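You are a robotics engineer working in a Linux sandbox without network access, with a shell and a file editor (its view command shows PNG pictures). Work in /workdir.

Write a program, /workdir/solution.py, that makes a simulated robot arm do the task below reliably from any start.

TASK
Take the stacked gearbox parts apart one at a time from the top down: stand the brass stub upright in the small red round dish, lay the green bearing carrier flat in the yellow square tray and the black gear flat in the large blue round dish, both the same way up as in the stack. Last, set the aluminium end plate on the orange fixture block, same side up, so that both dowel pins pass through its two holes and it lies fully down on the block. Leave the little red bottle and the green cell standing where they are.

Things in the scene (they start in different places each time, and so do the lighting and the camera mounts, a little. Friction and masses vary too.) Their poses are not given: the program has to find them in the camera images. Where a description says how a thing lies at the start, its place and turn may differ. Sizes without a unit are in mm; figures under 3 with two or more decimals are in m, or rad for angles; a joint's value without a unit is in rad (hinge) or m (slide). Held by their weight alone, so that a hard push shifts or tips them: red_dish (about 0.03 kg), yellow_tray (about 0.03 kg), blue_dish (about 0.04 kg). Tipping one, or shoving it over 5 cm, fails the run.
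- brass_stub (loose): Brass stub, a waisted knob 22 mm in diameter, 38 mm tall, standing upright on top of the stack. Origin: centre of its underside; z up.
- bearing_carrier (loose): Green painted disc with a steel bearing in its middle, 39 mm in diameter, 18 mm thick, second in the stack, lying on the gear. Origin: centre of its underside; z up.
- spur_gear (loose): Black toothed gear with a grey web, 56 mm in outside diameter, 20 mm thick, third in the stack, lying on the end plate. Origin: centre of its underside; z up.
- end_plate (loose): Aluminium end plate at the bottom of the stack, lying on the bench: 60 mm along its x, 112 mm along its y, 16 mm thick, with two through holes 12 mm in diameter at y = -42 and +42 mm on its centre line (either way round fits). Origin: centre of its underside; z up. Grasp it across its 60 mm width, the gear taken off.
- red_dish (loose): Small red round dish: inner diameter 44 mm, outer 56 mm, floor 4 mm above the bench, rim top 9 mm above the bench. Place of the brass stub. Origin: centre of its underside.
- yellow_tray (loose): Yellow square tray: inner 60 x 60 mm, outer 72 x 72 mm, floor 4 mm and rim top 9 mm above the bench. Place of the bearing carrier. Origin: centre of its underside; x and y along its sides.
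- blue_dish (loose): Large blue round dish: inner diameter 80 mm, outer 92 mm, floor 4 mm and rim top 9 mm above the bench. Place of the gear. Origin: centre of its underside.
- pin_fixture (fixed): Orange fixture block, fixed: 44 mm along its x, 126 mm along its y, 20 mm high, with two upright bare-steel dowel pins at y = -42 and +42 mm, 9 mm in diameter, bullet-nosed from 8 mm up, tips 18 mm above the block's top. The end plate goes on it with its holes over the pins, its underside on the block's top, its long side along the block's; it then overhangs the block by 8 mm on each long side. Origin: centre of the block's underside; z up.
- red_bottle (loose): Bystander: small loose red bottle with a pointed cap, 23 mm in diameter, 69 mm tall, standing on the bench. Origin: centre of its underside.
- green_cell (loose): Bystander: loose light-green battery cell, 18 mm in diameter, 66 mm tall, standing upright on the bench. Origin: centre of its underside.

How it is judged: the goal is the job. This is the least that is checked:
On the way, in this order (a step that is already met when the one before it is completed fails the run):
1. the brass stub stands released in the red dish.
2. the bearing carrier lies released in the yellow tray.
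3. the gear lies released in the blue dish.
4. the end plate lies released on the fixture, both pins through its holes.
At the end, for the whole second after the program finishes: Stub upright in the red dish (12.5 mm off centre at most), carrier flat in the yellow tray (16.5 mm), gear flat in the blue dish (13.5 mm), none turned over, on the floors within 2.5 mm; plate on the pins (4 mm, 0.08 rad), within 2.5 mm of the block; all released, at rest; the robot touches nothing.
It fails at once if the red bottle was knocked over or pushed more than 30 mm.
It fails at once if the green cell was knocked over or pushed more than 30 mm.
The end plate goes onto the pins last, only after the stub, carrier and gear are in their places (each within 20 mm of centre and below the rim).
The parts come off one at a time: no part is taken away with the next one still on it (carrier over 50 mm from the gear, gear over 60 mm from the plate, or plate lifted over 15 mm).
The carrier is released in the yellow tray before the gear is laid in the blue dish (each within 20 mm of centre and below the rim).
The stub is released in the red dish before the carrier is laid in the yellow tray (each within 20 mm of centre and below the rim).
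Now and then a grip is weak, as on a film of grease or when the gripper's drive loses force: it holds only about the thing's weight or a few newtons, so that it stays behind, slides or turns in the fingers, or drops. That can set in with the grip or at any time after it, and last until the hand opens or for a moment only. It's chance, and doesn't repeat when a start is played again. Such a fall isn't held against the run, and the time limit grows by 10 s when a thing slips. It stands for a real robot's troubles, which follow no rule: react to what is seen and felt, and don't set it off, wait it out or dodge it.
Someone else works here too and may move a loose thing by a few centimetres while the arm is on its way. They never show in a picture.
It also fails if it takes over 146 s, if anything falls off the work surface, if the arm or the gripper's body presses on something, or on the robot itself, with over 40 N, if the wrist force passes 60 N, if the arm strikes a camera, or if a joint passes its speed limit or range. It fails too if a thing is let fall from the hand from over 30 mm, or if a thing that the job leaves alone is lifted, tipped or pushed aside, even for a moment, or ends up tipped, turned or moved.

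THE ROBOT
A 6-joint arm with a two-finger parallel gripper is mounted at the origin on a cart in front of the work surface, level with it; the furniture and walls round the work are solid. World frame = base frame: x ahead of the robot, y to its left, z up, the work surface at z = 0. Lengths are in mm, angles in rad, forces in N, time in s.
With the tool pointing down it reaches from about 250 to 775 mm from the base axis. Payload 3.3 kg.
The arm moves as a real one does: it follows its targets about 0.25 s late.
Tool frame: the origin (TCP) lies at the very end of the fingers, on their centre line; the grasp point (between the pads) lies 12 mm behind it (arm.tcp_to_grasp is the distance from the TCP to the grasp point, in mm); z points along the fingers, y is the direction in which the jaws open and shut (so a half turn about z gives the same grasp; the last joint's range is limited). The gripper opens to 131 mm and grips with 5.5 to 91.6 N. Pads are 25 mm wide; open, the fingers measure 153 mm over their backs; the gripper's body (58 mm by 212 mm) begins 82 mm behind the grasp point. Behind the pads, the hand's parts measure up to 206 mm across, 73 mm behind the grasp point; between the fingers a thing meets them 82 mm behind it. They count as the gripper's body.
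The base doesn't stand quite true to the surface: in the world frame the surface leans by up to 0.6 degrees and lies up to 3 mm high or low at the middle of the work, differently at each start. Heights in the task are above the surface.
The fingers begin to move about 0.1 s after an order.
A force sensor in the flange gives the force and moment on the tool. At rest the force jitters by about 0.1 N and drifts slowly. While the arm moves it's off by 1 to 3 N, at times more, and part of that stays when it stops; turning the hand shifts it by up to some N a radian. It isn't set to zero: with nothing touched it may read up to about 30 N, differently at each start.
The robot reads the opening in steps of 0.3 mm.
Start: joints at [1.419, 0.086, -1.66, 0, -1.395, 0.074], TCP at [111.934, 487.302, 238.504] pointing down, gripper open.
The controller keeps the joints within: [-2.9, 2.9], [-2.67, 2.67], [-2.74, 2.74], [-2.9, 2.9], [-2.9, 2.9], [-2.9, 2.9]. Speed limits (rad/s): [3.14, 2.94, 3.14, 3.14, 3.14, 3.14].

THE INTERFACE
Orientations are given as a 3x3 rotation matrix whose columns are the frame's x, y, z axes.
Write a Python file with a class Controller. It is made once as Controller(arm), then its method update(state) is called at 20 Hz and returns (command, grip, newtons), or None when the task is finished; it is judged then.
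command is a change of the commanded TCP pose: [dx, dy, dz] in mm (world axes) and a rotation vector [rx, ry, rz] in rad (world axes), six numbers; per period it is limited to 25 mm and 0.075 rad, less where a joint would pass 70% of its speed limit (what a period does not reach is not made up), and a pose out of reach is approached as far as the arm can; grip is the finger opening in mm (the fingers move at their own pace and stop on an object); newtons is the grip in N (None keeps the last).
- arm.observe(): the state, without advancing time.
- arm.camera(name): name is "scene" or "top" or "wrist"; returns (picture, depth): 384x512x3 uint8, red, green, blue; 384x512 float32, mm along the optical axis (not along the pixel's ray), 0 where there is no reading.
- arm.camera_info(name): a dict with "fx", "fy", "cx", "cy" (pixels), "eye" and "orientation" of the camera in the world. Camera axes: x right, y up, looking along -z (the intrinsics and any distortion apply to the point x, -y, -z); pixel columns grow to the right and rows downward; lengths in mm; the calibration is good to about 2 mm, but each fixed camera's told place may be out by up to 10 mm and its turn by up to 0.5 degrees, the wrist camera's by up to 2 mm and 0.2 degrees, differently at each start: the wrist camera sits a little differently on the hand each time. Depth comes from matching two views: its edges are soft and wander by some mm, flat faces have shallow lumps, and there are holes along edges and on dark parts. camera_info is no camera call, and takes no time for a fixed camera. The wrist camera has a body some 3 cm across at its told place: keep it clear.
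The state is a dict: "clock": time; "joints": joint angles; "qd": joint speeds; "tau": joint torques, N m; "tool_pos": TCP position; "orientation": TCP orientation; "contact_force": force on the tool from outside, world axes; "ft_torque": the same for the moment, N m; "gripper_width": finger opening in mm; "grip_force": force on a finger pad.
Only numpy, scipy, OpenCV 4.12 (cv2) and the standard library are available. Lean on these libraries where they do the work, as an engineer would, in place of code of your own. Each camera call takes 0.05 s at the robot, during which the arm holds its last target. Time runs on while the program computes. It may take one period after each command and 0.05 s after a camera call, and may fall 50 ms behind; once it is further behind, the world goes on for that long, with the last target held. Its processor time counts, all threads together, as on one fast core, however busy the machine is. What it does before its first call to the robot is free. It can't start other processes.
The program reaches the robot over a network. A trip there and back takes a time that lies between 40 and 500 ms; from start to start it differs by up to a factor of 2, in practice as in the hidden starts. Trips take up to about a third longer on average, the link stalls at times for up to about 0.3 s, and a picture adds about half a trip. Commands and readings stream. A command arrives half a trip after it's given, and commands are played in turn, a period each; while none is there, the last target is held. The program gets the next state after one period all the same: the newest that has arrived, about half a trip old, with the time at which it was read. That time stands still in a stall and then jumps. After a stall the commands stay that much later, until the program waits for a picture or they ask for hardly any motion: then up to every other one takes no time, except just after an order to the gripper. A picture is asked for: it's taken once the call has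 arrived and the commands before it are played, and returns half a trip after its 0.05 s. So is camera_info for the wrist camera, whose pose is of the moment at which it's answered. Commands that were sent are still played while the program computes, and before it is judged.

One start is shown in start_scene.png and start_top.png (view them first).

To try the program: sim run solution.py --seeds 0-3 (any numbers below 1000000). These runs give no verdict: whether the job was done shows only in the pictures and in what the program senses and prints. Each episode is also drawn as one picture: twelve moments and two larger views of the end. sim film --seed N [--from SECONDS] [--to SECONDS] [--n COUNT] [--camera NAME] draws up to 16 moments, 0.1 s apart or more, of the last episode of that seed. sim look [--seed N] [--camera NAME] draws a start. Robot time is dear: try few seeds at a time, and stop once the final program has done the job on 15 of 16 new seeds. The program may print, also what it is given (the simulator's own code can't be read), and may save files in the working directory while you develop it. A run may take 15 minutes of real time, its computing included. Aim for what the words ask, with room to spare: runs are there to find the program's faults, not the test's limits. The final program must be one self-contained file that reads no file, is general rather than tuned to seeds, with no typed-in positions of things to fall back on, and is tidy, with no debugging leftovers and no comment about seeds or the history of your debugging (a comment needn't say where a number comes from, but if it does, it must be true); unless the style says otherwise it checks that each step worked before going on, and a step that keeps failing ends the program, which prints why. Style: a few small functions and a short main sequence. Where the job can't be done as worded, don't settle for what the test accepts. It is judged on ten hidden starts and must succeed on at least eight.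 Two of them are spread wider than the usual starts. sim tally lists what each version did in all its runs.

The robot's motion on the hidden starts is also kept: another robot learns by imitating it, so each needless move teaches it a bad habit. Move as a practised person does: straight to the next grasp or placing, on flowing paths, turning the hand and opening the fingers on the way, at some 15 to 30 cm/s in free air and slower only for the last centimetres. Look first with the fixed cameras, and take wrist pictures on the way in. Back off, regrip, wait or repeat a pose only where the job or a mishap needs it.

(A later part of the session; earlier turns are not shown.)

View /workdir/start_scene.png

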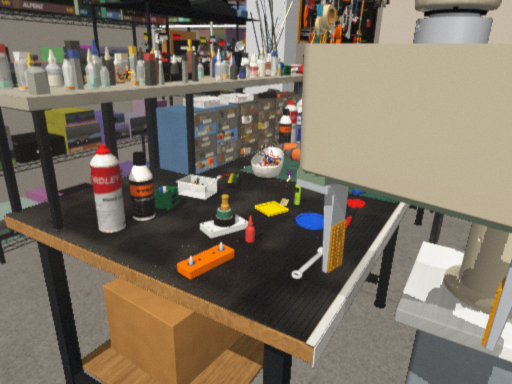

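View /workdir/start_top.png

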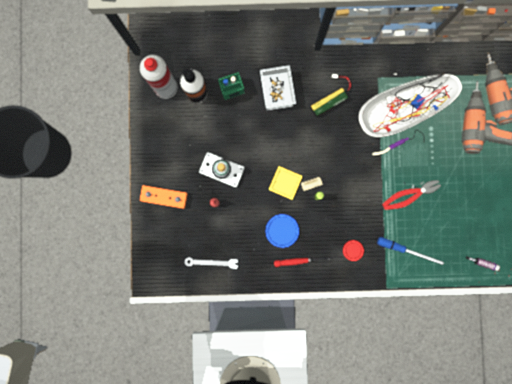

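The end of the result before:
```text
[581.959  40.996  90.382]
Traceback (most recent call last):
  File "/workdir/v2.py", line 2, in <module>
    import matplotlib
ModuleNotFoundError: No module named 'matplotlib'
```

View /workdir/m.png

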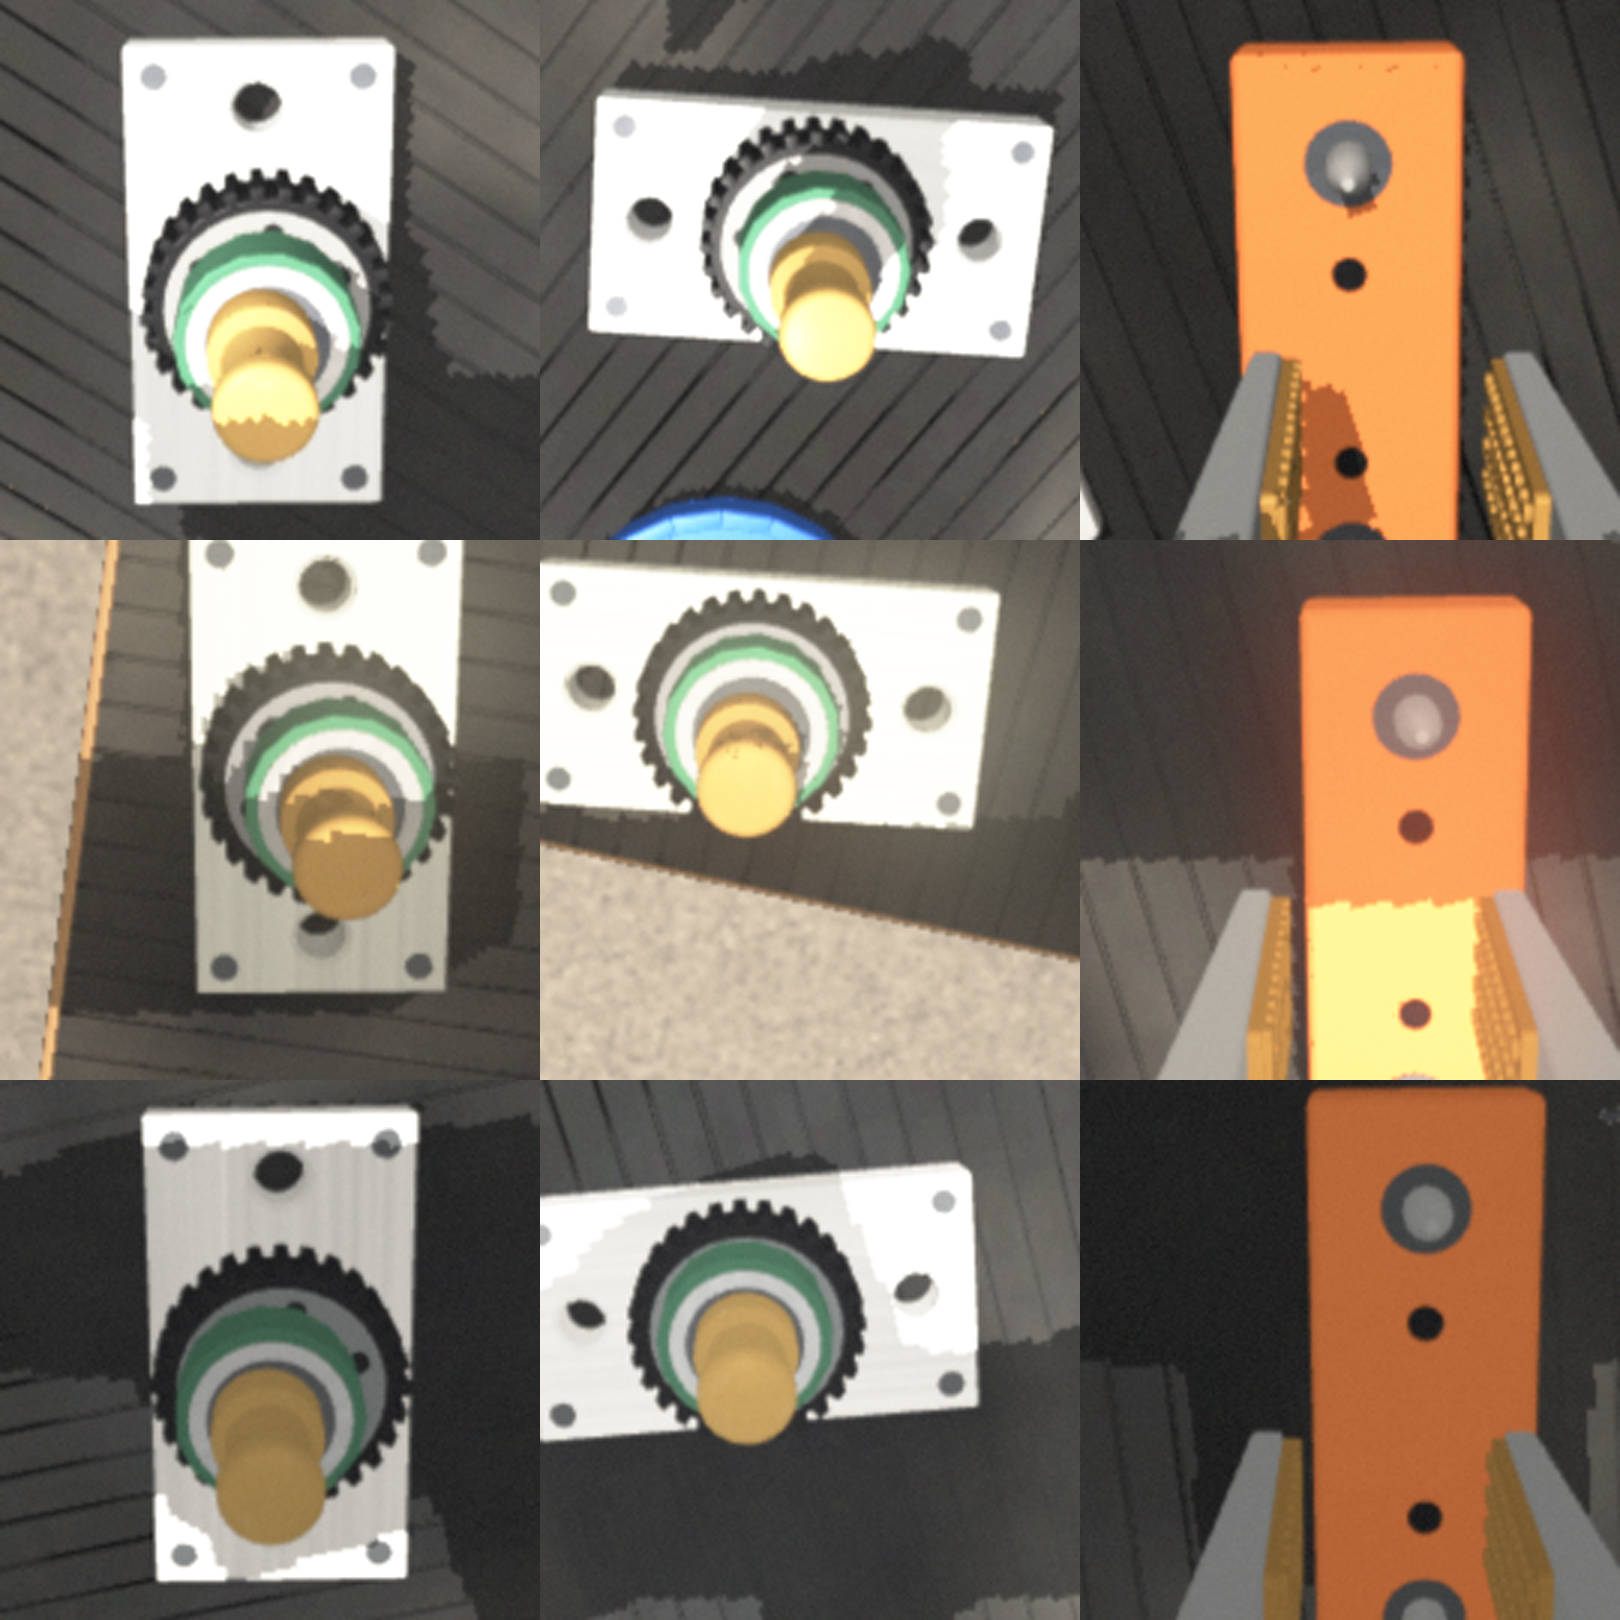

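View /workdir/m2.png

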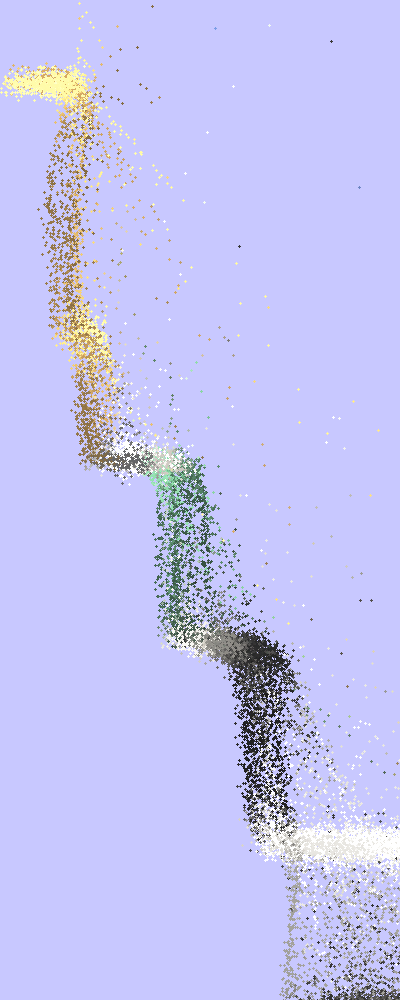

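```bash
cd /workdir; cat > solution.py <<'E'
"""Take the gearbox stack apart and set its end plate on the dowel pins.

The top camera gives the rough layout. A wrist picture on the way in fixes each grasp and
each placing, and another after the release checks it. Lengths are in mm, angles in rad.
A hand pose is [x, y, z, yaw, pitch]: pitch leans the hand from upright towards its yaw.
"""
from collections import namedtuple

import cv2
import numpy as np
from scipy.ndimage import convolve1d
from scipy.optimize import least_squares
from scipy.spatial.transform import Rotation

cv2.setNumThreads(1)

# A colour is a range each of OpenCV's hue, saturation and value.
Thing = namedtuple("Thing", "name length width height round colour")
STUB = Thing("brass stub", 22, 22, 38, True, ((12, 32), (55, 255), (50, 255)))
CARRIER = Thing("bearing carrier", 39, 39, 18, True, ((50, 92), (40, 255), (30, 255)))
GEAR = Thing("gear", 56, 56, 20, True, ((0, 180), (0, 90), (0, 255)))
PLATE = Thing("end plate", 112, 60, 16, False, ((0, 180), (0, 65), (110, 255)))
RED_DISH = Thing("red dish", 56, 56, 9, True, ((-10, 8), (90, 255), (80, 255)))
TRAY = Thing("yellow tray", 72, 72, 9, False, ((20, 40), (55, 255), (100, 255)))
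BLUE_DISH = Thing("blue dish", 92, 92, 9, True, ((88, 122), (70, 255), (80, 255)))
FIXTURE = Thing("fixture", 126, 44, 20, False, ((4, 32), (65, 255), (100, 255)))
JOBS = ((STUB, RED_DISH), (CARRIER, TRAY), (GEAR, BLUE_DISH), (PLATE, FIXTURE))

DISH_FLOOR, DISH_WALL = 4, 6
HOLE_OFFSET, HOLE_RADIUS, PIN_LENGTH = 42, 6, 18
STUB_PROFILE = ((0, 10, 17, 26, 33, 38), (11, 11, 7.5, 7, 9.5, 9.5))  # heights, radii

PERIOD = 0.05
FAST, BRISK, SLOW, CREEP = 280, 180, 55, 30  # mm/s
TURN_RATE = 1.1
TRAVEL_HEIGHT = 98     # of the fingertips: a carried part then clears the bottle and the cell
REACH = (270, 775)
GRIP_FORCE = 15        # light, so that a blocked part slides in the pads before forces build up
BLOCKED_FORCE = 10
JAW_SLACK = 16         # total gap between a part and the open pads
TIP_HEIGHT = 7.5       # of the fingertips over a part's underside: they stay above a dish's rim
TRIES = 5
UP = np.array([0.0, 0.0, 1.0])

# Where a thing is: centre of its underside, unit vector to its top, heading of its long side.
Spot = namedtuple("Spot", "base axis yaw")


class Mishap(Exception):
    """A step went wrong in a way that another try may mend."""


class Blocked(Mishap):
    """The hand or its load met something."""


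class Failure(Exception):
    """The job cannot go on."""


# ---------------------------------------------------------------- geometry

def hand_rotation(yaw, pitch):
    return Rotation.from_euler("ZY", [yaw, pitch]).as_matrix() * [1, -1, -1]


def frame_on(axis, yaw):
    """Rotation whose z is the axis and whose x heads as nearly as it can along the yaw."""
    side = np.cross(axis, [np.cos(yaw), np.sin(yaw), 0])
    side /= np.linalg.norm(side)
    return np.column_stack([np.cross(side, axis), side, axis])


def heading(vector):
    return np.arctan2(vector[1], vector[0])


def tilt(axis):
    return np.arccos(np.clip(axis[2], -1, 1))


def hand_gap(points, opening):
    """Distance from the hand of points given in the tool frame."""
    x, y, z = np.abs(points[..., 0]), np.abs(points[..., 1]), points[..., 2]

    def box(*overhangs):
        return np.sqrt(sum(np.maximum(overhang, 0) ** 2 for overhang in overhangs))

    fingers = box(x - 12.5, np.abs(y - opening / 2 - 5.5) - 5.5, z)
    body = box(x - 29, y - 106, z + 84)
    camera = box(np.abs(points[..., 0] - 80) - 20, y - 25, z + 164)
    return np.minimum(np.minimum(fingers, body), camera)


def fit_plane(points):
    """Coefficients of z = a x + b y + c through most of the points."""
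    rows = np.column_stack([points[:, :2], np.ones(len(points))])
    error = np.abs(points[:, 2] - np.median(points[:, 2]))
    for _ in range(5):
        near = error <= 2.5 * np.median(error)
        plane = np.linalg.lstsq(rows[near], points[near, 2], rcond=None)[0]
        error = np.abs(points[:, 2] - rows @ plane)
    return plane


def thinned(points, count):
    return points[np.linspace(0, len(points) - 1, min(count, len(points))).astype(int)].astype(float)


# ---------------------------------------------------------------- seeing

class View:
    """A picture as world points, with their heights over the bench and the hand masked out."""

    PIXELS = np.dstack([*np.meshgrid(np.arange(512), np.arange(384)), np.ones((384, 512))]).astype("f4")

    def __init__(self, picture, depth, info, state):
        self.rgb, self.hsv = picture, cv2.cvtColor(picture, cv2.COLOR_RGB2HSV)
        self.eye, self.tcp, self.tool = info["eye"], state["tool_pos"], state["orientation"]
        lens = np.array([[info["fx"], 0, -info["cx"]], [0, -info["fy"], -info["cy"]], [0, 0, -1]])
        self.projection = lens @ info["orientation"].T
        depth = cv2.medianBlur(depth, 3)
        self.points = cv2.transform(self.PIXELS * depth[..., None],
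                                    np.column_stack([np.linalg.inv(self.projection), self.eye]))
        local = cv2.transform(self.points, np.column_stack([self.tool.T, -self.tool.T @ self.tcp]))
        hand = (hand_gap(local, state["gripper_width"]) < 3) & (depth > 0)
        self.hand = cv2.dilate(hand.astype("u1"), np.ones((7, 7))) > 0
        self.seen = (depth > 0) & ~self.hand
        low = self.points[::6, ::6][self.seen[::6, ::6] & (np.abs(self.points[::6, ::6, 2]) < 25)]
        self.plane = fit_plane(low.astype(float)) if len(low) > 50 else np.zeros(3)
        self.heights = self.points[..., 2] - self.bench(self.points)

    def bench(self, point):
        return point[..., 0] * self.plane[0] + point[..., 1] * self.plane[1] + self.plane[2]

    def coloured(self, thing):
        (h0, h1), (s0, s1), (v0, v1) = thing.colour
        mask = cv2.inRange(self.hsv, (h0, s0, v0), (h1, s1, v1))
        if h0 < 0:
            mask |= cv2.inRange(self.hsv, (180 + h0, s0, v0), (180, s1, v1))
        return mask > 0

    def sample(self, image, points):
        """The image's values where a 2-D array of world points shows in it; 0 outside."""
        pixels = (points - self.eye) @ self.projection.T
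        pixels = (pixels[..., :2] / pixels[..., 2:]).astype("f4")
        return cv2.remap(image.astype("f4"), pixels, None, cv2.INTER_LINEAR)


def blobs(mask, smallest):
    """Filled convex outlines of the mask's patches, as masks."""
    mask = cv2.morphologyEx(mask.astype("u1"), cv2.MORPH_OPEN, np.ones((2, 2)))
    mask = cv2.morphologyEx(mask, cv2.MORPH_CLOSE, np.ones((5, 5)))
    hulls = [cv2.convexHull(c) for c in cv2.findContours(mask, cv2.RETR_EXTERNAL, cv2.CHAIN_APPROX_SIMPLE)[0]]
    return [cv2.fillConvexPoly(np.zeros_like(mask), hull, 1) > 0
            for hull in hulls if cv2.contourArea(hull) > smallest]


def match_outline(view, thing, mask, hidden, centre, span, axis=UP):
    """Best place for the thing's outline on the mask, in the plane of its top through the centre.

    Returns a score (1 for a perfect match, hidden pixels counting as 0) and the spot.
    """
    cell = 2.0
    frame = frame_on(axis, 0)
    grid = np.dstack(np.meshgrid(*[np.arange(-span, span + 1, cell)] * 2))
    points = centre + grid @ frame[:, :2].T
    votes = view.sample(np.where(hidden, 0, np.where(mask, 1, -1)), points)
    in_reach = np.hypot(points[..., 0], points[..., 1]) < REACH[1] + 15
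    half = cell * np.ceil(np.hypot(thing.length, thing.width) / 2 / cell + 4)
    u, v = np.meshgrid(*[np.arange(-half, half + 1, cell)] * 2)
    turns = [0] if thing.round else np.radians(np.arange(0, 90 if thing is TRAY else 180, 6))
    best = (-np.inf, None)
    for turn in turns:
        along, across = u * np.cos(turn) + v * np.sin(turn), v * np.cos(turn) - u * np.sin(turn)
        outside = (np.hypot(u, v) - thing.width / 2 if thing.round else
                   np.maximum(np.abs(along) - thing.length / 2, np.abs(across) - thing.width / 2))
        kernel = np.clip(-outside, -1, 1) * (outside < 8)
        scores = cv2.filter2D(votes, -1, kernel / np.abs(kernel).sum(), borderType=cv2.BORDER_CONSTANT)
        scores[~in_reach] = -1
        peak = np.unravel_index(scores.argmax(), scores.shape)
        if scores[peak] > best[0]:
            yaw = heading(frame @ [np.cos(turn), np.sin(turn), 0])
            best = (scores[peak], Spot(points[peak] - thing.height * axis, axis, yaw))
    return best


def edge_model(thing):
    """Points on the edges of a block's top, and the directions there that lead off the top."""
    points, normals = [], []
    for sign in (-1, 1):
        for x in np.arange(4 - thing.length / 2, thing.length / 2 - 3, 2):
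            points.append((x, sign * thing.width / 2))
            normals.append((0, sign))
        for y in np.arange(4 - thing.width / 2, thing.width / 2 - 3, 2):
            points.append((sign * thing.length / 2, y))
            normals.append((sign, 0))
        for angle in np.radians(np.arange(0, 360, 12)) if thing is PLATE else ():
            points.append((sign * HOLE_OFFSET + HOLE_RADIUS * np.cos(angle), HOLE_RADIUS * np.sin(angle)))
            normals.append((-np.cos(angle), -np.sin(angle)))
    return np.array(points), np.array(normals)


def fit_edges(view, thing, spot, shade, hidden):
    """Refine a block's spot on the edges of its top where the picture drops from bright to dark.

    Edges whose side face shows are left out: light decides where such an edge seems to be.
    """
    points, normals = edge_model(thing)
    rows = np.column_stack([normals, points[:, 0] * normals[:, 1] - points[:, 1] * normals[:, 0]])
    for search in (6, 3, 1.5):
        frame = frame_on(spot.axis, spot.yaw)[:, :2]
        edge, outward = spot.base + thing.height * spot.axis + points @ frame.T, normals @ frame.T
        steps = np.arange(-search, search + 0.01, 0.2)
        probes = edge[:, None] + steps[:, None] * outward[:, None]
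        drops = -np.gradient(cv2.GaussianBlur(view.sample(shade, probes), (7, 1), 0), 0.2, axis=1)
        good = ((np.sum((view.eye - edge) * outward, axis=1) < 0) & (drops.max(axis=1) > 15)
                & (view.sample(~hidden, probes).min(axis=1) > 0.99))
        if good.sum() < 20:
            return None
        shifts = steps[drops.argmax(axis=1)][good]
        move = least_squares(lambda m: rows[good] @ m - shifts, np.zeros(3), lambda m: rows[good].copy(),
                             loss="soft_l1", f_scale=0.3).x
        spot = Spot(spot.base + frame @ move[:2], spot.axis, spot.yaw + move[2])
    return spot


def survey(view):
    """Rough spots of the stack and the four places, from the top camera."""
    on_bench = view.points[view.seen & (np.abs(view.heights) < 10)]
    middle = np.median(on_bench[np.hypot(on_bench[:, 0], on_bench[:, 1]) < REACH[1]], axis=0)
    spots = {}
    for thing in (PLATE, RED_DISH, TRAY, BLUE_DISH, FIXTURE):
        mask = view.coloured(thing) & (view.heights > -40)
        hidden = view.seen & (view.heights > 40)
        if thing is PLATE:
            mask &= (view.hsv[..., 2] > 160) & (cv2.dilate(hidden.astype("u1"), np.ones((41, 41))) > 0)
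        centre = np.array([middle[0], 0, thing.height])
        score, spots[thing] = match_outline(view, thing, mask, hidden, centre, 440)
        if score < 0.35:
            raise Failure(f"the top camera does not show the {thing.name}")
    base = spots[PLATE].base
    for part, below in ((GEAR, PLATE), (CARRIER, GEAR), (STUB, CARRIER)):
        base = base + below.height * UP
        spots[part] = Spot(base, UP, spots[PLATE].yaw)
    return spots


def find_place(view, place, near):
    """Spot of a dish or the fixture in a wrist view, or None."""
    hidden = view.hand | (view.seen & (view.heights > place.height + 25))
    hidden = cv2.dilate(hidden.astype("u1"), np.ones((5, 5))) > 0
    mask = view.coloured(place) & ((view.heights > 2) | ~view.seen)
    centre = np.array([*near[:2], view.bench(near) + place.height])
    score, spot = match_outline(view, place, mask, hidden, centre, 130)
    if score < 0.2:
        return None
    spot = spot._replace(base=np.array([*spot.base[:2], view.bench(spot.base)]))
    return fit_edges(view, place, spot, view.rgb[..., 0], hidden) if place is FIXTURE else spot


def find_plate(view, region):
    """Spot of the end plate within a region of a wrist view, or None."""
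    mask = view.coloured(PLATE) & region
    best = (0.3, None)
    for blob in blobs(mask, 2500):
        points = thinned(view.points[blob & mask], 800)
        a, b, c = fit_plane(points)
        centre = np.median(points, axis=0)
        centre[2] = a * centre[0] + b * centre[1] + c
        axis = np.array([-a, -b, 1]) / np.linalg.norm([a, b, 1])
        rise = (view.points - centre.astype("f4")) @ axis.astype("f4")
        hidden = view.hand | (view.seen & (rise > 25))
        score, spot = match_outline(view, PLATE, mask & (np.abs(rise) < 3), hidden, centre, 90, axis)
        if score > best[0]:
            best = (score, fit_edges(view, PLATE, spot, view.rgb[..., 2], hidden))
    return best[1]


def fit_round(part, points, centre, axis):
    """Fit a round part's surface to points from a first guess; returns the misfit and the spot."""
    swing = np.linalg.svd(axis[None])[2][1:]

    def pose(x):
        turned = axis + x[3:] @ swing / 20
        return centre + x[:3], turned / np.linalg.norm(turned)

    def distances(x):
        middle, up = pose(x)
        along = (points - middle) @ up
        radius = np.interp(along + part.height / 2, *STUB_PROFILE) if part is STUB else part.width / 2
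        side = np.linalg.norm(points - middle - along[:, None] * up, axis=1) - (radius - 1)
        end = np.abs(along) - part.height / 2
        return np.hypot(np.maximum(side, 0), np.maximum(end, 0)) + np.minimum(np.maximum(side, end), 0)

    fit = least_squares(distances, np.zeros(5), loss="soft_l1", ftol=1e-3, max_nfev=20)
    middle, up = pose(fit.x)
    return np.minimum(np.abs(fit.fun), 5).mean(), Spot(middle - up * part.height / 2, up, 0.0)


def find_round(view, part, region):
    """Spot of the stub, carrier or gear within a region of a wrist view, however it lies, or None."""
    mask = view.coloured(part) & region
    if part is GEAR:
        mask &= view.heights > PLATE.height + 2
    best = (1.3, None)
    for blob in blobs(mask, 120):
        points = thinned(view.points[blob & region & (view.heights > 11)], 300)
        if len(points) < 50:
            continue
        extent = np.ptp(np.percentile(points[:, :2], [2, 98], axis=0), axis=0).max()
        if not 0.6 * part.width < extent < 1.2 * np.hypot(part.width, part.height):
            continue
        top = np.percentile(points[:, 2], 90)
        crown = points[points[:, 2] > top - 3].mean(axis=0)
        fits = [fit_round(part, points, crown - UP * part.height / 2, UP)]
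        if fits[0][0] > 0.8 or tilt(fits[0][1].axis) > 0.2:
            centre = np.array([*points[:, :2].mean(axis=0), top - part.width / 2])
            fits += [fit_round(part, points, centre, np.array([np.cos(a), np.sin(a), 0]))
                     for a in np.radians(np.arange(0, 360, 60))]
        best = min([best, *fits], key=lambda fit: fit[0])
        print('   fit', part.name, len(points), round(extent), np.round([f[0] for f in fits], 2))
    return best[1]


def find_part(view, part, held=False):
    """Spot of a part in a wrist view, in the hand or lying about, or None."""
    region = view.seen & (view.heights > (view.tcp[2] - 45 if held else 11))
    return find_plate(view, region) if part is PLATE else find_round(view, part, region)


def seat(place, spot):
    """Where the centre of a part's underside belongs."""
    return spot.base + UP * (place.height if place is FIXTURE else DISH_FLOOR)


def is_placed(part, spot, place, place_spot):
    offset = spot.base - seat(place, place_spot)
    if part is PLATE:
        room, level = 3, tilt(spot.axis) < 0.04 and abs(np.sin(spot.yaw - place_spot.yaw)) < 0.06
    else:
        room, level = (place.width - part.width) / 2 - DISH_WALL, tilt(spot.axis) < 0.15
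    return level and np.hypot(*offset[:2]) < room and abs(offset[2]) < 2.3


# ---------------------------------------------------------------- moving

def smooth_path(start, legs, blend):
    """One pose a period along (pose, speed) legs, corners and ends rounded over `blend` seconds."""
    poses = np.array([start] + [pose for pose, _ in legs], float)
    steps = np.diff(poses, axis=0)
    spans = np.maximum(np.linalg.norm(steps[:, :3], axis=1) / [speed for _, speed in legs],
                       np.linalg.norm(steps[:, 3:], axis=1) / TURN_RATE)
    times = np.concatenate([[0], np.cumsum(spans + 1e-6)])
    ticks = np.arange(-blend / 2, times[-1] + blend / 2 + PERIOD, PERIOD)
    path = np.column_stack([np.interp(ticks, times, column) for column in poses.T])
    radius = np.hypot(path[:, 0], path[:, 1])
    path[:, :2] *= np.maximum(min(320, radius[0], radius[-1]) / radius, 1)[:, None]  # swing round the base
    window = np.hanning(2 * round(blend / PERIOD / 2) + 3)[1:-1]
    return convolve1d(path, window / window.sum(), axis=0, mode="nearest")


def raised(pose, height):
    return np.array([pose[0], pose[1], height, pose[3], pose[4]])


class Controller:
    """Runs the job as a generator that yields one command a period."""

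    def __init__(self, arm):
        self.arm = arm
        self.state = arm.observe()
        self.position, self.rotation = self.state["tool_pos"], self.state["orientation"]
        self.pose = np.array([*self.position, heading(self.rotation[:, 0]), 0])
        self.opening = self.state["gripper_width"]
        self.held_width = None
        self.spots, self.clutter = {}, None
        self.job = self.run()

    def update(self, state):
        self.state = state
        try:
            command = next(self.job, None)
        except Failure as why:
            print(f"Stopped: {why}")
            return None
        return None if command is None else (command, self.opening, GRIP_FORCE)

    def step(self, pose):
        """Command a pose for one period, watching the grip on any load."""
        rotation = hand_rotation(*pose[3:])
        turn = Rotation.from_matrix(rotation @ self.rotation.T).as_rotvec()
        command = np.concatenate([pose[:3] - self.position, turn])
        self.pose, self.position, self.rotation = pose, pose[:3], rotation
        yield command
        if self.held_width and self.state["gripper_width"] < 0.5 * self.held_width:
            raise Mishap("it slipped out of the fingers")

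    def wait_until(self, done, seconds):
        for _ in range(round(seconds / PERIOD)):
            if done():
                return True
            yield from self.step(self.pose)
        return False

    def settle(self, joint_speed):
        """Wait for the lagging arm to arrive."""
        yield from self.wait_until(lambda: np.abs(self.state["qd"]).max() < joint_speed
                                   and np.linalg.norm(self.state["tool_pos"] - self.position) < 4, 1.2)

    def travel(self, goal):
        """Rise clear of everything and swing over to a pose."""
        start, height = self.pose, max(self.pose[2], min(goal[2], TRAVEL_HEIGHT + 20))
        legs = [(raised(start, min(start[2] + 10, height)), 2 * SLOW), (raised(start, height), FAST), (goal, FAST)]
        for pose in smooth_path(start, legs, 0.5):
            yield from self.step(pose)

    def descend(self, goal, depth, speed):
        """Line up over the goal and go down to it, the last `depth` slowly; stop at any contact."""
        over = raised(goal, max(self.pose[2] - 20, goal[2] + depth))
        legs = [(over, BRISK), (raised(goal, goal[2] + depth), BRISK), (goal, speed)]
        path = smooth_path(self.pose, legs, 0.3)
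        rest = self.state["contact_force"]
        for pose in path:
            if pose[2] >= over[2]:
                rest = self.state["contact_force"]
            yield from self.step(pose)
            if np.linalg.norm(self.state["contact_force"] - rest) > BLOCKED_FORCE:
                clear = self.state["tool_pos"][2] + 3
                while self.pose[2] < clear:
                    yield from self.step(raised(self.pose, min(self.pose[2] + 8, clear)))
                raise Blocked("something was in the way")

    def look(self, joint_speed=0.05):
        """A wrist view, taken as the arm comes to rest."""
        yield from self.settle(joint_speed)
        picture, depth = self.arm.camera("wrist")
        info = self.arm.camera_info("wrist")
        self.state = self.arm.observe()
        if np.linalg.norm(self.state["tool_pos"] - self.position) > 4:  # the arm fell short of its commands
            self.position, self.rotation = self.state["tool_pos"], self.state["orientation"]
        return View(picture, depth, info, self.state)

    def grip(self, part):
        self.opening = 0
        yield from self.wait_until(lambda: self.state["grip_force"] > 0.6 * GRIP_FORCE
                                   or self.state["gripper_width"] < 5, 1.2)
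        if not 0.6 * part.width < self.state["gripper_width"] < part.width + 6:
            raise Mishap("the fingers did not close on it")
        self.held_width = self.state["gripper_width"]

    def release(self, part):
        self.held_width, self.opening = None, part.width + JAW_SLACK
        yield from self.wait_until(lambda: self.state["gripper_width"] > self.opening - JAW_SLACK / 2, 1.5)

    # ------------------------------------------------------------ the job

    def best_pose(self, poses, opening, obstacles):
        """Of hand poses that would all do, the one with room round the hand and the least turning."""
        def cost(pose):
            local = (obstacles - pose[:3]) @ hand_rotation(*pose[3:])
            gap = hand_gap(local, opening).min(initial=np.inf)
            return abs(pose[3] - self.pose[3]) + max(0, 10 - gap)

        turned = [pose + [0, 0, 0, turn, 0] for pose in np.array(poses, float) for turn in (-2 * np.pi, 0, 2 * np.pi)]
        return min((pose for pose in turned if abs(pose[3] - heading(pose)) < 2.6), key=cost)

    def obstacles(self, around, radius):
        """What the top camera saw standing on the bench, beyond a radius from a point."""
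        distance = np.linalg.norm(self.clutter[:, :2] - around[:2], axis=1)
        return self.clutter[(distance > radius) & (distance < 350)]

    def grasp_pose(self, part, spot, yaws):
        tip = spot.base + UP * (TIP_HEIGHT if part.round else 4.5)
        return self.best_pose([[*tip, yaw, 0] for yaw in yaws], part.width + JAW_SLACK, self.obstacles(tip, 60))

    def locate(self, part):
        """Come in over a part's last known spot and find it from there."""
        spot = self.spots[part]
        yaws = self.spots[PLATE].yaw + (np.arange(12) * np.pi / 6 if part.round else np.array([0, np.pi]))
        pose = self.grasp_pose(part, spot, yaws)
        self.opening = part.width + JAW_SLACK
        yield from self.travel(raised(pose, max(TRAVEL_HEIGHT, spot.base[2] + part.height + 28)))
        view = yield from self.look()
        spot = find_part(view, part)
        if spot is None:
            raise Failure(f"the {part.name} is nowhere to be seen")
        return spot

    def pick(self, part, spot):
        yaws = [self.pose[3]] if part.round else [spot.yaw, spot.yaw + np.pi]
        yield from self.descend(self.grasp_pose(part, spot, yaws), 12, SLOW)
        yield from self.grip(part)

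    def put(self, part, place):
        """Carry the part over its place, see both in one picture, set it down and let go."""
        spot = self.spots[place]
        yaws = [spot.yaw, spot.yaw + np.pi] if part is PLATE else self.pose[3] + np.arange(12) * np.pi / 6
        pose = self.best_pose([[*seat(place, spot) + UP * TIP_HEIGHT, yaw, 0] for yaw in yaws],
                              part.width + JAW_SLACK, self.obstacles(spot.base, 70))
        if part is PLATE:  # from a little way back, the block shows beyond the plate's end
            pose[:3] -= 30 * hand_rotation(pose[3], 0)[:, 0]
        yield from self.travel(raised(pose, TRAVEL_HEIGHT))
        view = yield from self.look(0.02 if part is PLATE else 0.05)
        spot, held = find_place(view, place, spot.base), find_part(view, part, held=True)
        print('  place', spot, '\n  held', held and (view.tool.T @ (held.base - view.tcp), view.tool.T @ held.axis, held.yaw - self.pose[3]))
        if spot is None or held is None:
            raise Failure(f"the {place.name} or the {part.name} does not show")
        self.spots[place] = spot
        yaw = self.pose[3]
        if part is PLATE:
            yaw += (spot.yaw - held.yaw + np.pi / 2) % np.pi - np.pi / 2
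        tip = seat(place, spot) - hand_rotation(yaw, 0) @ view.tool.T @ (held.base - view.tcp)
        depth, speed = (PIN_LENGTH + 4, CREEP) if part is PLATE else (12, SLOW)
        yield from self.descend(np.array([*tip, yaw, 0]), depth, speed)
        yield from self.settle(0.03)
        yield from self.release(part)

    def transfer(self, part, place):
        for _ in range(TRIES):
            try:
                spot = yield from self.locate(part)
                print(round(self.state['clock'], 1), part.name, spot)
                self.spots[part] = spot
                yield from self.pick(part, spot)
                yield from self.put(part, place)
                spot = find_part((yield from self.look()), part)
                print('  left', spot, spot and spot.base - seat(place, self.spots[place]))
                if spot and is_placed(part, spot, place, self.spots[place]):
                    return
                raise Mishap(f"it does not lie properly in the {place.name}")
            except Mishap as why:
                print(f"{part.name}: {why}")
                self.held_width = None
                self.spots[part] = Spot(self.state["tool_pos"] * [1, 1, 0], UP, self.pose[3])
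        raise Failure(f"the {part.name} is still not in place after {TRIES} tries")

    def run(self):
        view = View(*self.arm.camera("top"), self.arm.camera_info("top"), self.state)
        self.spots = survey(view)
        self.clutter = view.points[view.seen & (view.heights > 25) & (view.heights < 300)]
        for part, place in JOBS:
            yield from self.transfer(part, place)
        for pose in smooth_path(self.pose, [(raised(self.pose, self.pose[2] + 45), BRISK)], 0.4):
            yield from self.step(pose)
        yield from self.settle(0.05)
        print("All four parts are in place.")
E
cat > t0.py <<'E'
import pickle,glob,time,numpy as np
np.set_printoptions(precision=3,suppress=True,linewidth=200)
from solution import *
for f in sorted(glob.glob('d/s_*')):
    o=pickle.load(open(f,'rb'));t=time.process_time();v=View(*o['top'][0],o['top'][1],o['st']);t1=time.process_time();s=survey(v);print(t1-t,time.process_time()-t1,[(k.name,x.base,round(x.yaw,2)) for k,x in s.items()][:5])
for f in sorted(glob.glob('d/p_*')):
    log,pics=pickle.load(open(f,'rb'));print(f)
    for tag,(im,d),c,st in pics[1:]:
        t=time.process_time();v=View(im,d,c,st);t1=time.process_time()
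        if tag=='stack': r=find_part(v,STUB),find_part(v,PLATE)
        elif tag in('red','yel','blue','fix'): r=find_place(v,dict(red=RED_DISH,yel=TRAY,blue=BLUE_DISH,fix=FIXTURE)[tag],st['tool_pos'])
        else: continue
        print(tag,'%.3f %.3f'%(t1-t,time.process_time()-t1),r)
E
OMP_NUM_THREADS=1 OPENBLAS_NUM_THREADS=1 python3 t0.py
```

```text
0.02380964299999988 6.325822679 [('end plate', array([86.149, 32.   ,  0.   ]), np.float64(1.57)), ('red dish', array([620.149, -70.   ,   0.   ]), np.float64(0.0)), ('yellow tray', array([ 590.149, -250.   ,    0.   ]), np.float64(1.26)), ('blue dish', array([530.149, 162.   ,   0.   ]), np.float64(0.0)), ('fixture', array([428.149,  56.   ,   0.   ]), np.float64(1.26))]
0.7988009869999999 5.801055676999999 [('end plate', array([ 64.508, -46.   ,   0.   ]), np.float64(1.26)), ('red dish', array([548.508,  46.   ,   0.   ]), np.float64(0.0)), ('yellow tray', array([ 652.508, -232.   ,    0.   ]), np.float64(0.0)), ('blue dish', array([ 510.508, -238.   ,    0.   ]), np.float64(0.0)), ('fixture', array([696.508,  22.   ,   0.   ]), np.float64(1.36))]
0.02283867799999939 4.589528703000003 [('end plate', array([ 406.711, -260.   ,    0.   ]), np.float64(0.31)), ('red dish', array([652.711, 168.   ,   0.   ]), np.float64(0.0)), ('yellow tray', array([ 656.711, -156.   ,    0.   ]), np.float64(0.0)), ('blue dish', array([548.711, 104.   ,   0.   ]), np.float64(0.0)), ('fixture', array([ 542.711, -140.   ,    0.   ]), np.float64(1.36))]
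0.016618397000002005 4.392296106 [('end plate', array([580.491,  34.   ,   0.   ]), np.float64(2.93)), ('red dish', array([496.491, -92.   ,   0.   ]), np.float64(0.0)), ('yellow tray', array([444.491, 212.   ,   0.   ]), np.float64(1.05)), ('blue dish', array([ 596.491, -258.   ,    0.   ]), np.float64(0.0)), ('fixture', array([694.491, -76.   ,   0.   ]), np.float64(1.47))]
d/p_1799216652407610473.pkl
   fit brass stub 300 44 [3.67 3.21 2.96 3.12 3.04 2.98 2.98]
   fit brass stub 300 30 [1.11 1.44 1.44 2.07 1.92 1.52 1.46]
stack 1.448 0.483 (Spot(base=array([581.431,  40.564,  52.753]), axis=array([-0.005,  0.02 ,  1.   ]), yaw=0.0), Spot(base=array([579.342,  39.985,  -1.426]), axis=array([-0.001, -0.006,  1.   ]), yaw=np.float64(0.5928321810636138)))
   fit brass stub 242 17 [0.9  1.9  1.24 1.77 1.79 1.24 1.81]
   fit brass stub 300 29 [0.83 1.21 1.21 2.91 2.79 2.89 1.21]
stack 0.267 0.368 (Spot(base=array([581.486,  41.599,  52.389]), axis=array([-0.02 , -0.001,  1.   ]), yaw=0.0), Spot(base=array([579.215,  40.352,  -1.731]), axis=array([ 0.   , -0.006,  1.   ]), yaw=np.float64(0.5922782134242253)))
   fit brass stub 300 26 [0.8]
stack 0.011 0.231 (Spot(base=array([581.814,  41.447,  52.726]), axis=array([-0.   , -0.005,  1.   ]), yaw=0.0), Spot(base=array([579.358,  40.402,  -1.349]), axis=array([ 0.001, -0.008,  1.   ]), yaw=np.float64(0.5948937538213576)))
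   fit brass stub 300 19 [1.03 1.09 0.99 0.99 1.11 1.1  1.09]
   fit brass stub 300 28 [0.84 1.09 2.24 2.22 2.24 2.48 1.09]
stack 0.022 0.446 (Spot(base=array([580.827,  41.761,  53.318]), axis=array([-0.026, -0.013,  1.   ]), yaw=0.0), Spot(base=array([577.987,  41.999,  -0.865]), axis=array([-0.002, -0.002,  1.   ]), yaw=np.float64(0.593562220360884)))
red 0.018 0.012 Spot(base=array([626.83 , -81.72 ,  -2.773]), axis=array([0., 0., 1.]), yaw=np.float64(0.0))
yel 0.016 0.148 Spot(base=array([ 582.409, -250.535,   -3.546]), axis=array([0., 0., 1.]), yaw=np.float64(1.1519173063162575))
blue 0.031 0.014 Spot(base=array([520.16 , 158.167,  -0.731]), axis=array([0., 0., 1.]), yaw=np.float64(0.0))
fix 0.030 0.334 Spot(base=array([419.653,  51.135,  -1.702]), axis=array([0., 0., 1.]), yaw=np.float64(1.2607320319246746))
fix 0.013 0.255 Spot(base=array([420.993,  56.69 ,  -2.104]), axis=array([0., 0., 1.]), yaw=np.float64(1.2579859555639816))
fix 0.013 0.271 Spot(base=array([420.685,  54.822,  -1.753]), axis=array([0., 0., 1.]), yaw=np.float64(1.263049008416989))
d/p_1799216654180090506.pkl
   fit brass stub 300 30 [0.99 1.3  1.3  2.7  2.53 1.44 1.31]
stack 0.015 0.382 (Spot(base=array([527.819, 271.788,  53.962]), axis=array([-0.009,  0.012,  1.   ]), yaw=0.0), Spot(base=array([524.036, 271.341,  -0.28 ]), axis=array([0.006, 0.002, 1.   ]), yaw=np.float64(0.1632933650630159)))
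   fit brass stub 300 27 [0.9  1.24 1.24 2.62 2.4  2.35 1.24]
stack 0.015 0.400 (Spot(base=array([527.98 , 271.946,  53.354]), axis=array([-0.033,  0.037,  0.999]), yaw=0.0), Spot(base=array([523.678, 271.719,  -0.687]), axis=array([0.009, 0.001, 1.   ]), yaw=np.float64(0.16516307329477994)))
   fit brass stub 300 33 [0.78]
stack 0.017 0.279 (Spot(base=array([527.278, 272.293,  53.696]), axis=array([0.016, 0.032, 0.999]), yaw=0.0), Spot(base=array([523.538, 271.787,  -0.331]), axis=array([0.008, 0.001, 1.   ]), yaw=np.float64(0.1647391712816248)))
   fit brass stub 300 33 [1.   2.52 2.4  1.43 1.27 1.26 1.26]
stack 0.011 0.377 (Spot(base=array([527.195, 271.326,  54.346]), axis=array([-0.003,  0.024,  1.   ]), yaw=0.0), Spot(base=array([524.638, 271.242,   0.26 ]), axis=array([0.007, 0.004, 1.   ]), yaw=np.float64(0.16642533013391392)))
red 0.015 0.014 Spot(base=array([554.953,  33.788,  -1.045]), axis=array([0., 0., 1.]), yaw=np.float64(0.0))
yel 0.015 0.145 Spot(base=array([ 660.881, -245.083,   -1.445]), axis=array([0., 0., 1.]), yaw=np.float64(0.0))
blue 0.017 0.017 Spot(base=array([ 516.403, -249.733,    0.054]), axis=array([0., 0., 1.]), yaw=np.float64(0.0))
fix 0.018 0.346 Spot(base=array([702.83 ,  11.163,  -1.909]), axis=array([0., 0., 1.]), yaw=np.float64(1.3396497999364516))
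fix 0.014 0.359 Spot(base=array([703.658,  14.934,  -2.417]), axis=array([0., 0., 1.]), yaw=np.float64(1.3379968270292784))
fix 0.013 0.343 Spot(base=array([703.894,  14.86 ,  -2.091]), axis=array([0., 0., 1.]), yaw=np.float64(1.3408613481120295))
d/p_1799216657920086580.pkl
   fit brass stub 300 22 [0.7]
stack 0.014 0.271 (Spot(base=array([573.498,  37.149,  57.012]), axis=array([0.002, 0.026, 1.   ]), yaw=0.0), Spot(base=array([572.15 ,  33.93 ,   2.879]), axis=array([ 0.003, -0.007,  1.   ]), yaw=np.float64(2.941535100740981)))
   fit brass stub 300 21 [0.64]
stack 0.019 0.647 (Spot(base=array([573.446,  37.168,  56.649]), axis=array([0.011, 0.021, 1.   ]), yaw=0.0), Spot(base=array([571.983,  34.008,   2.392]), axis=array([-0.002, -0.007,  1.   ]), yaw=np.float64(2.9416917544519157)))
   fit brass stub 300 29 [0.9  1.18 2.7  2.56 2.49 2.49 1.18]
stack 1.073 0.557 (Spot(base=array([573.863,  37.392,  56.938]), axis=array([0.006, 0.008, 1.   ]), yaw=0.0), Spot(base=array([572.282,  33.913,   2.923]), axis=array([ 0.004, -0.008,  1.   ]), yaw=np.float64(2.9431690553955394)))
   fit brass stub 300 26 [1.39 1.03 1.15 1.   1.   1.03 1.03]
   fit brass stub 300 43 [3.21 2.17 2.16 2.04 2.02 2.43 2.21]
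   fit brass stub 300 22 [0.92 1.19 1.19 2.67 2.58 2.52 2.54]
stack 0.013 0.441 (Spot(base=array([575.106,  38.934,  57.516]), axis=array([-0.019, -0.001,  1.   ]), yaw=0.0), Spot(base=array([573.988,  33.975,   3.371]), axis=array([ 0.006, -0.003,  1.   ]), yaw=np.float64(2.9439146788707338)))
red 0.020 0.016 Spot(base=array([491.116, -94.47 ,   1.959]), axis=array([0., 0., 1.]), yaw=np.float64(0.0))
yel 0.017 0.135 Spot(base=array([437.628, 207.754,   3.76 ]), axis=array([0., 0., 1.]), yaw=np.float64(1.0471975511965976))
blue 0.017 0.013 Spot(base=array([ 591.955, -259.784,    1.038]), axis=array([0., 0., 1.]), yaw=np.float64(0.0))
fix 0.016 0.296 Spot(base=array([687.52 , -74.654,   2.063]), axis=array([0., 0., 1.]), yaw=np.float64(1.4975218994361532))
fix 0.019 0.327 Spot(base=array([687.133, -75.922,   1.54 ]), axis=array([0., 0., 1.]), yaw=np.float64(1.4982624195540102))
fix 0.017 0.353 Spot(base=array([687.094, -77.937,   1.863]), axis=array([0., 0., 1.]), yaw=np.float64(1.496293269980334))
```

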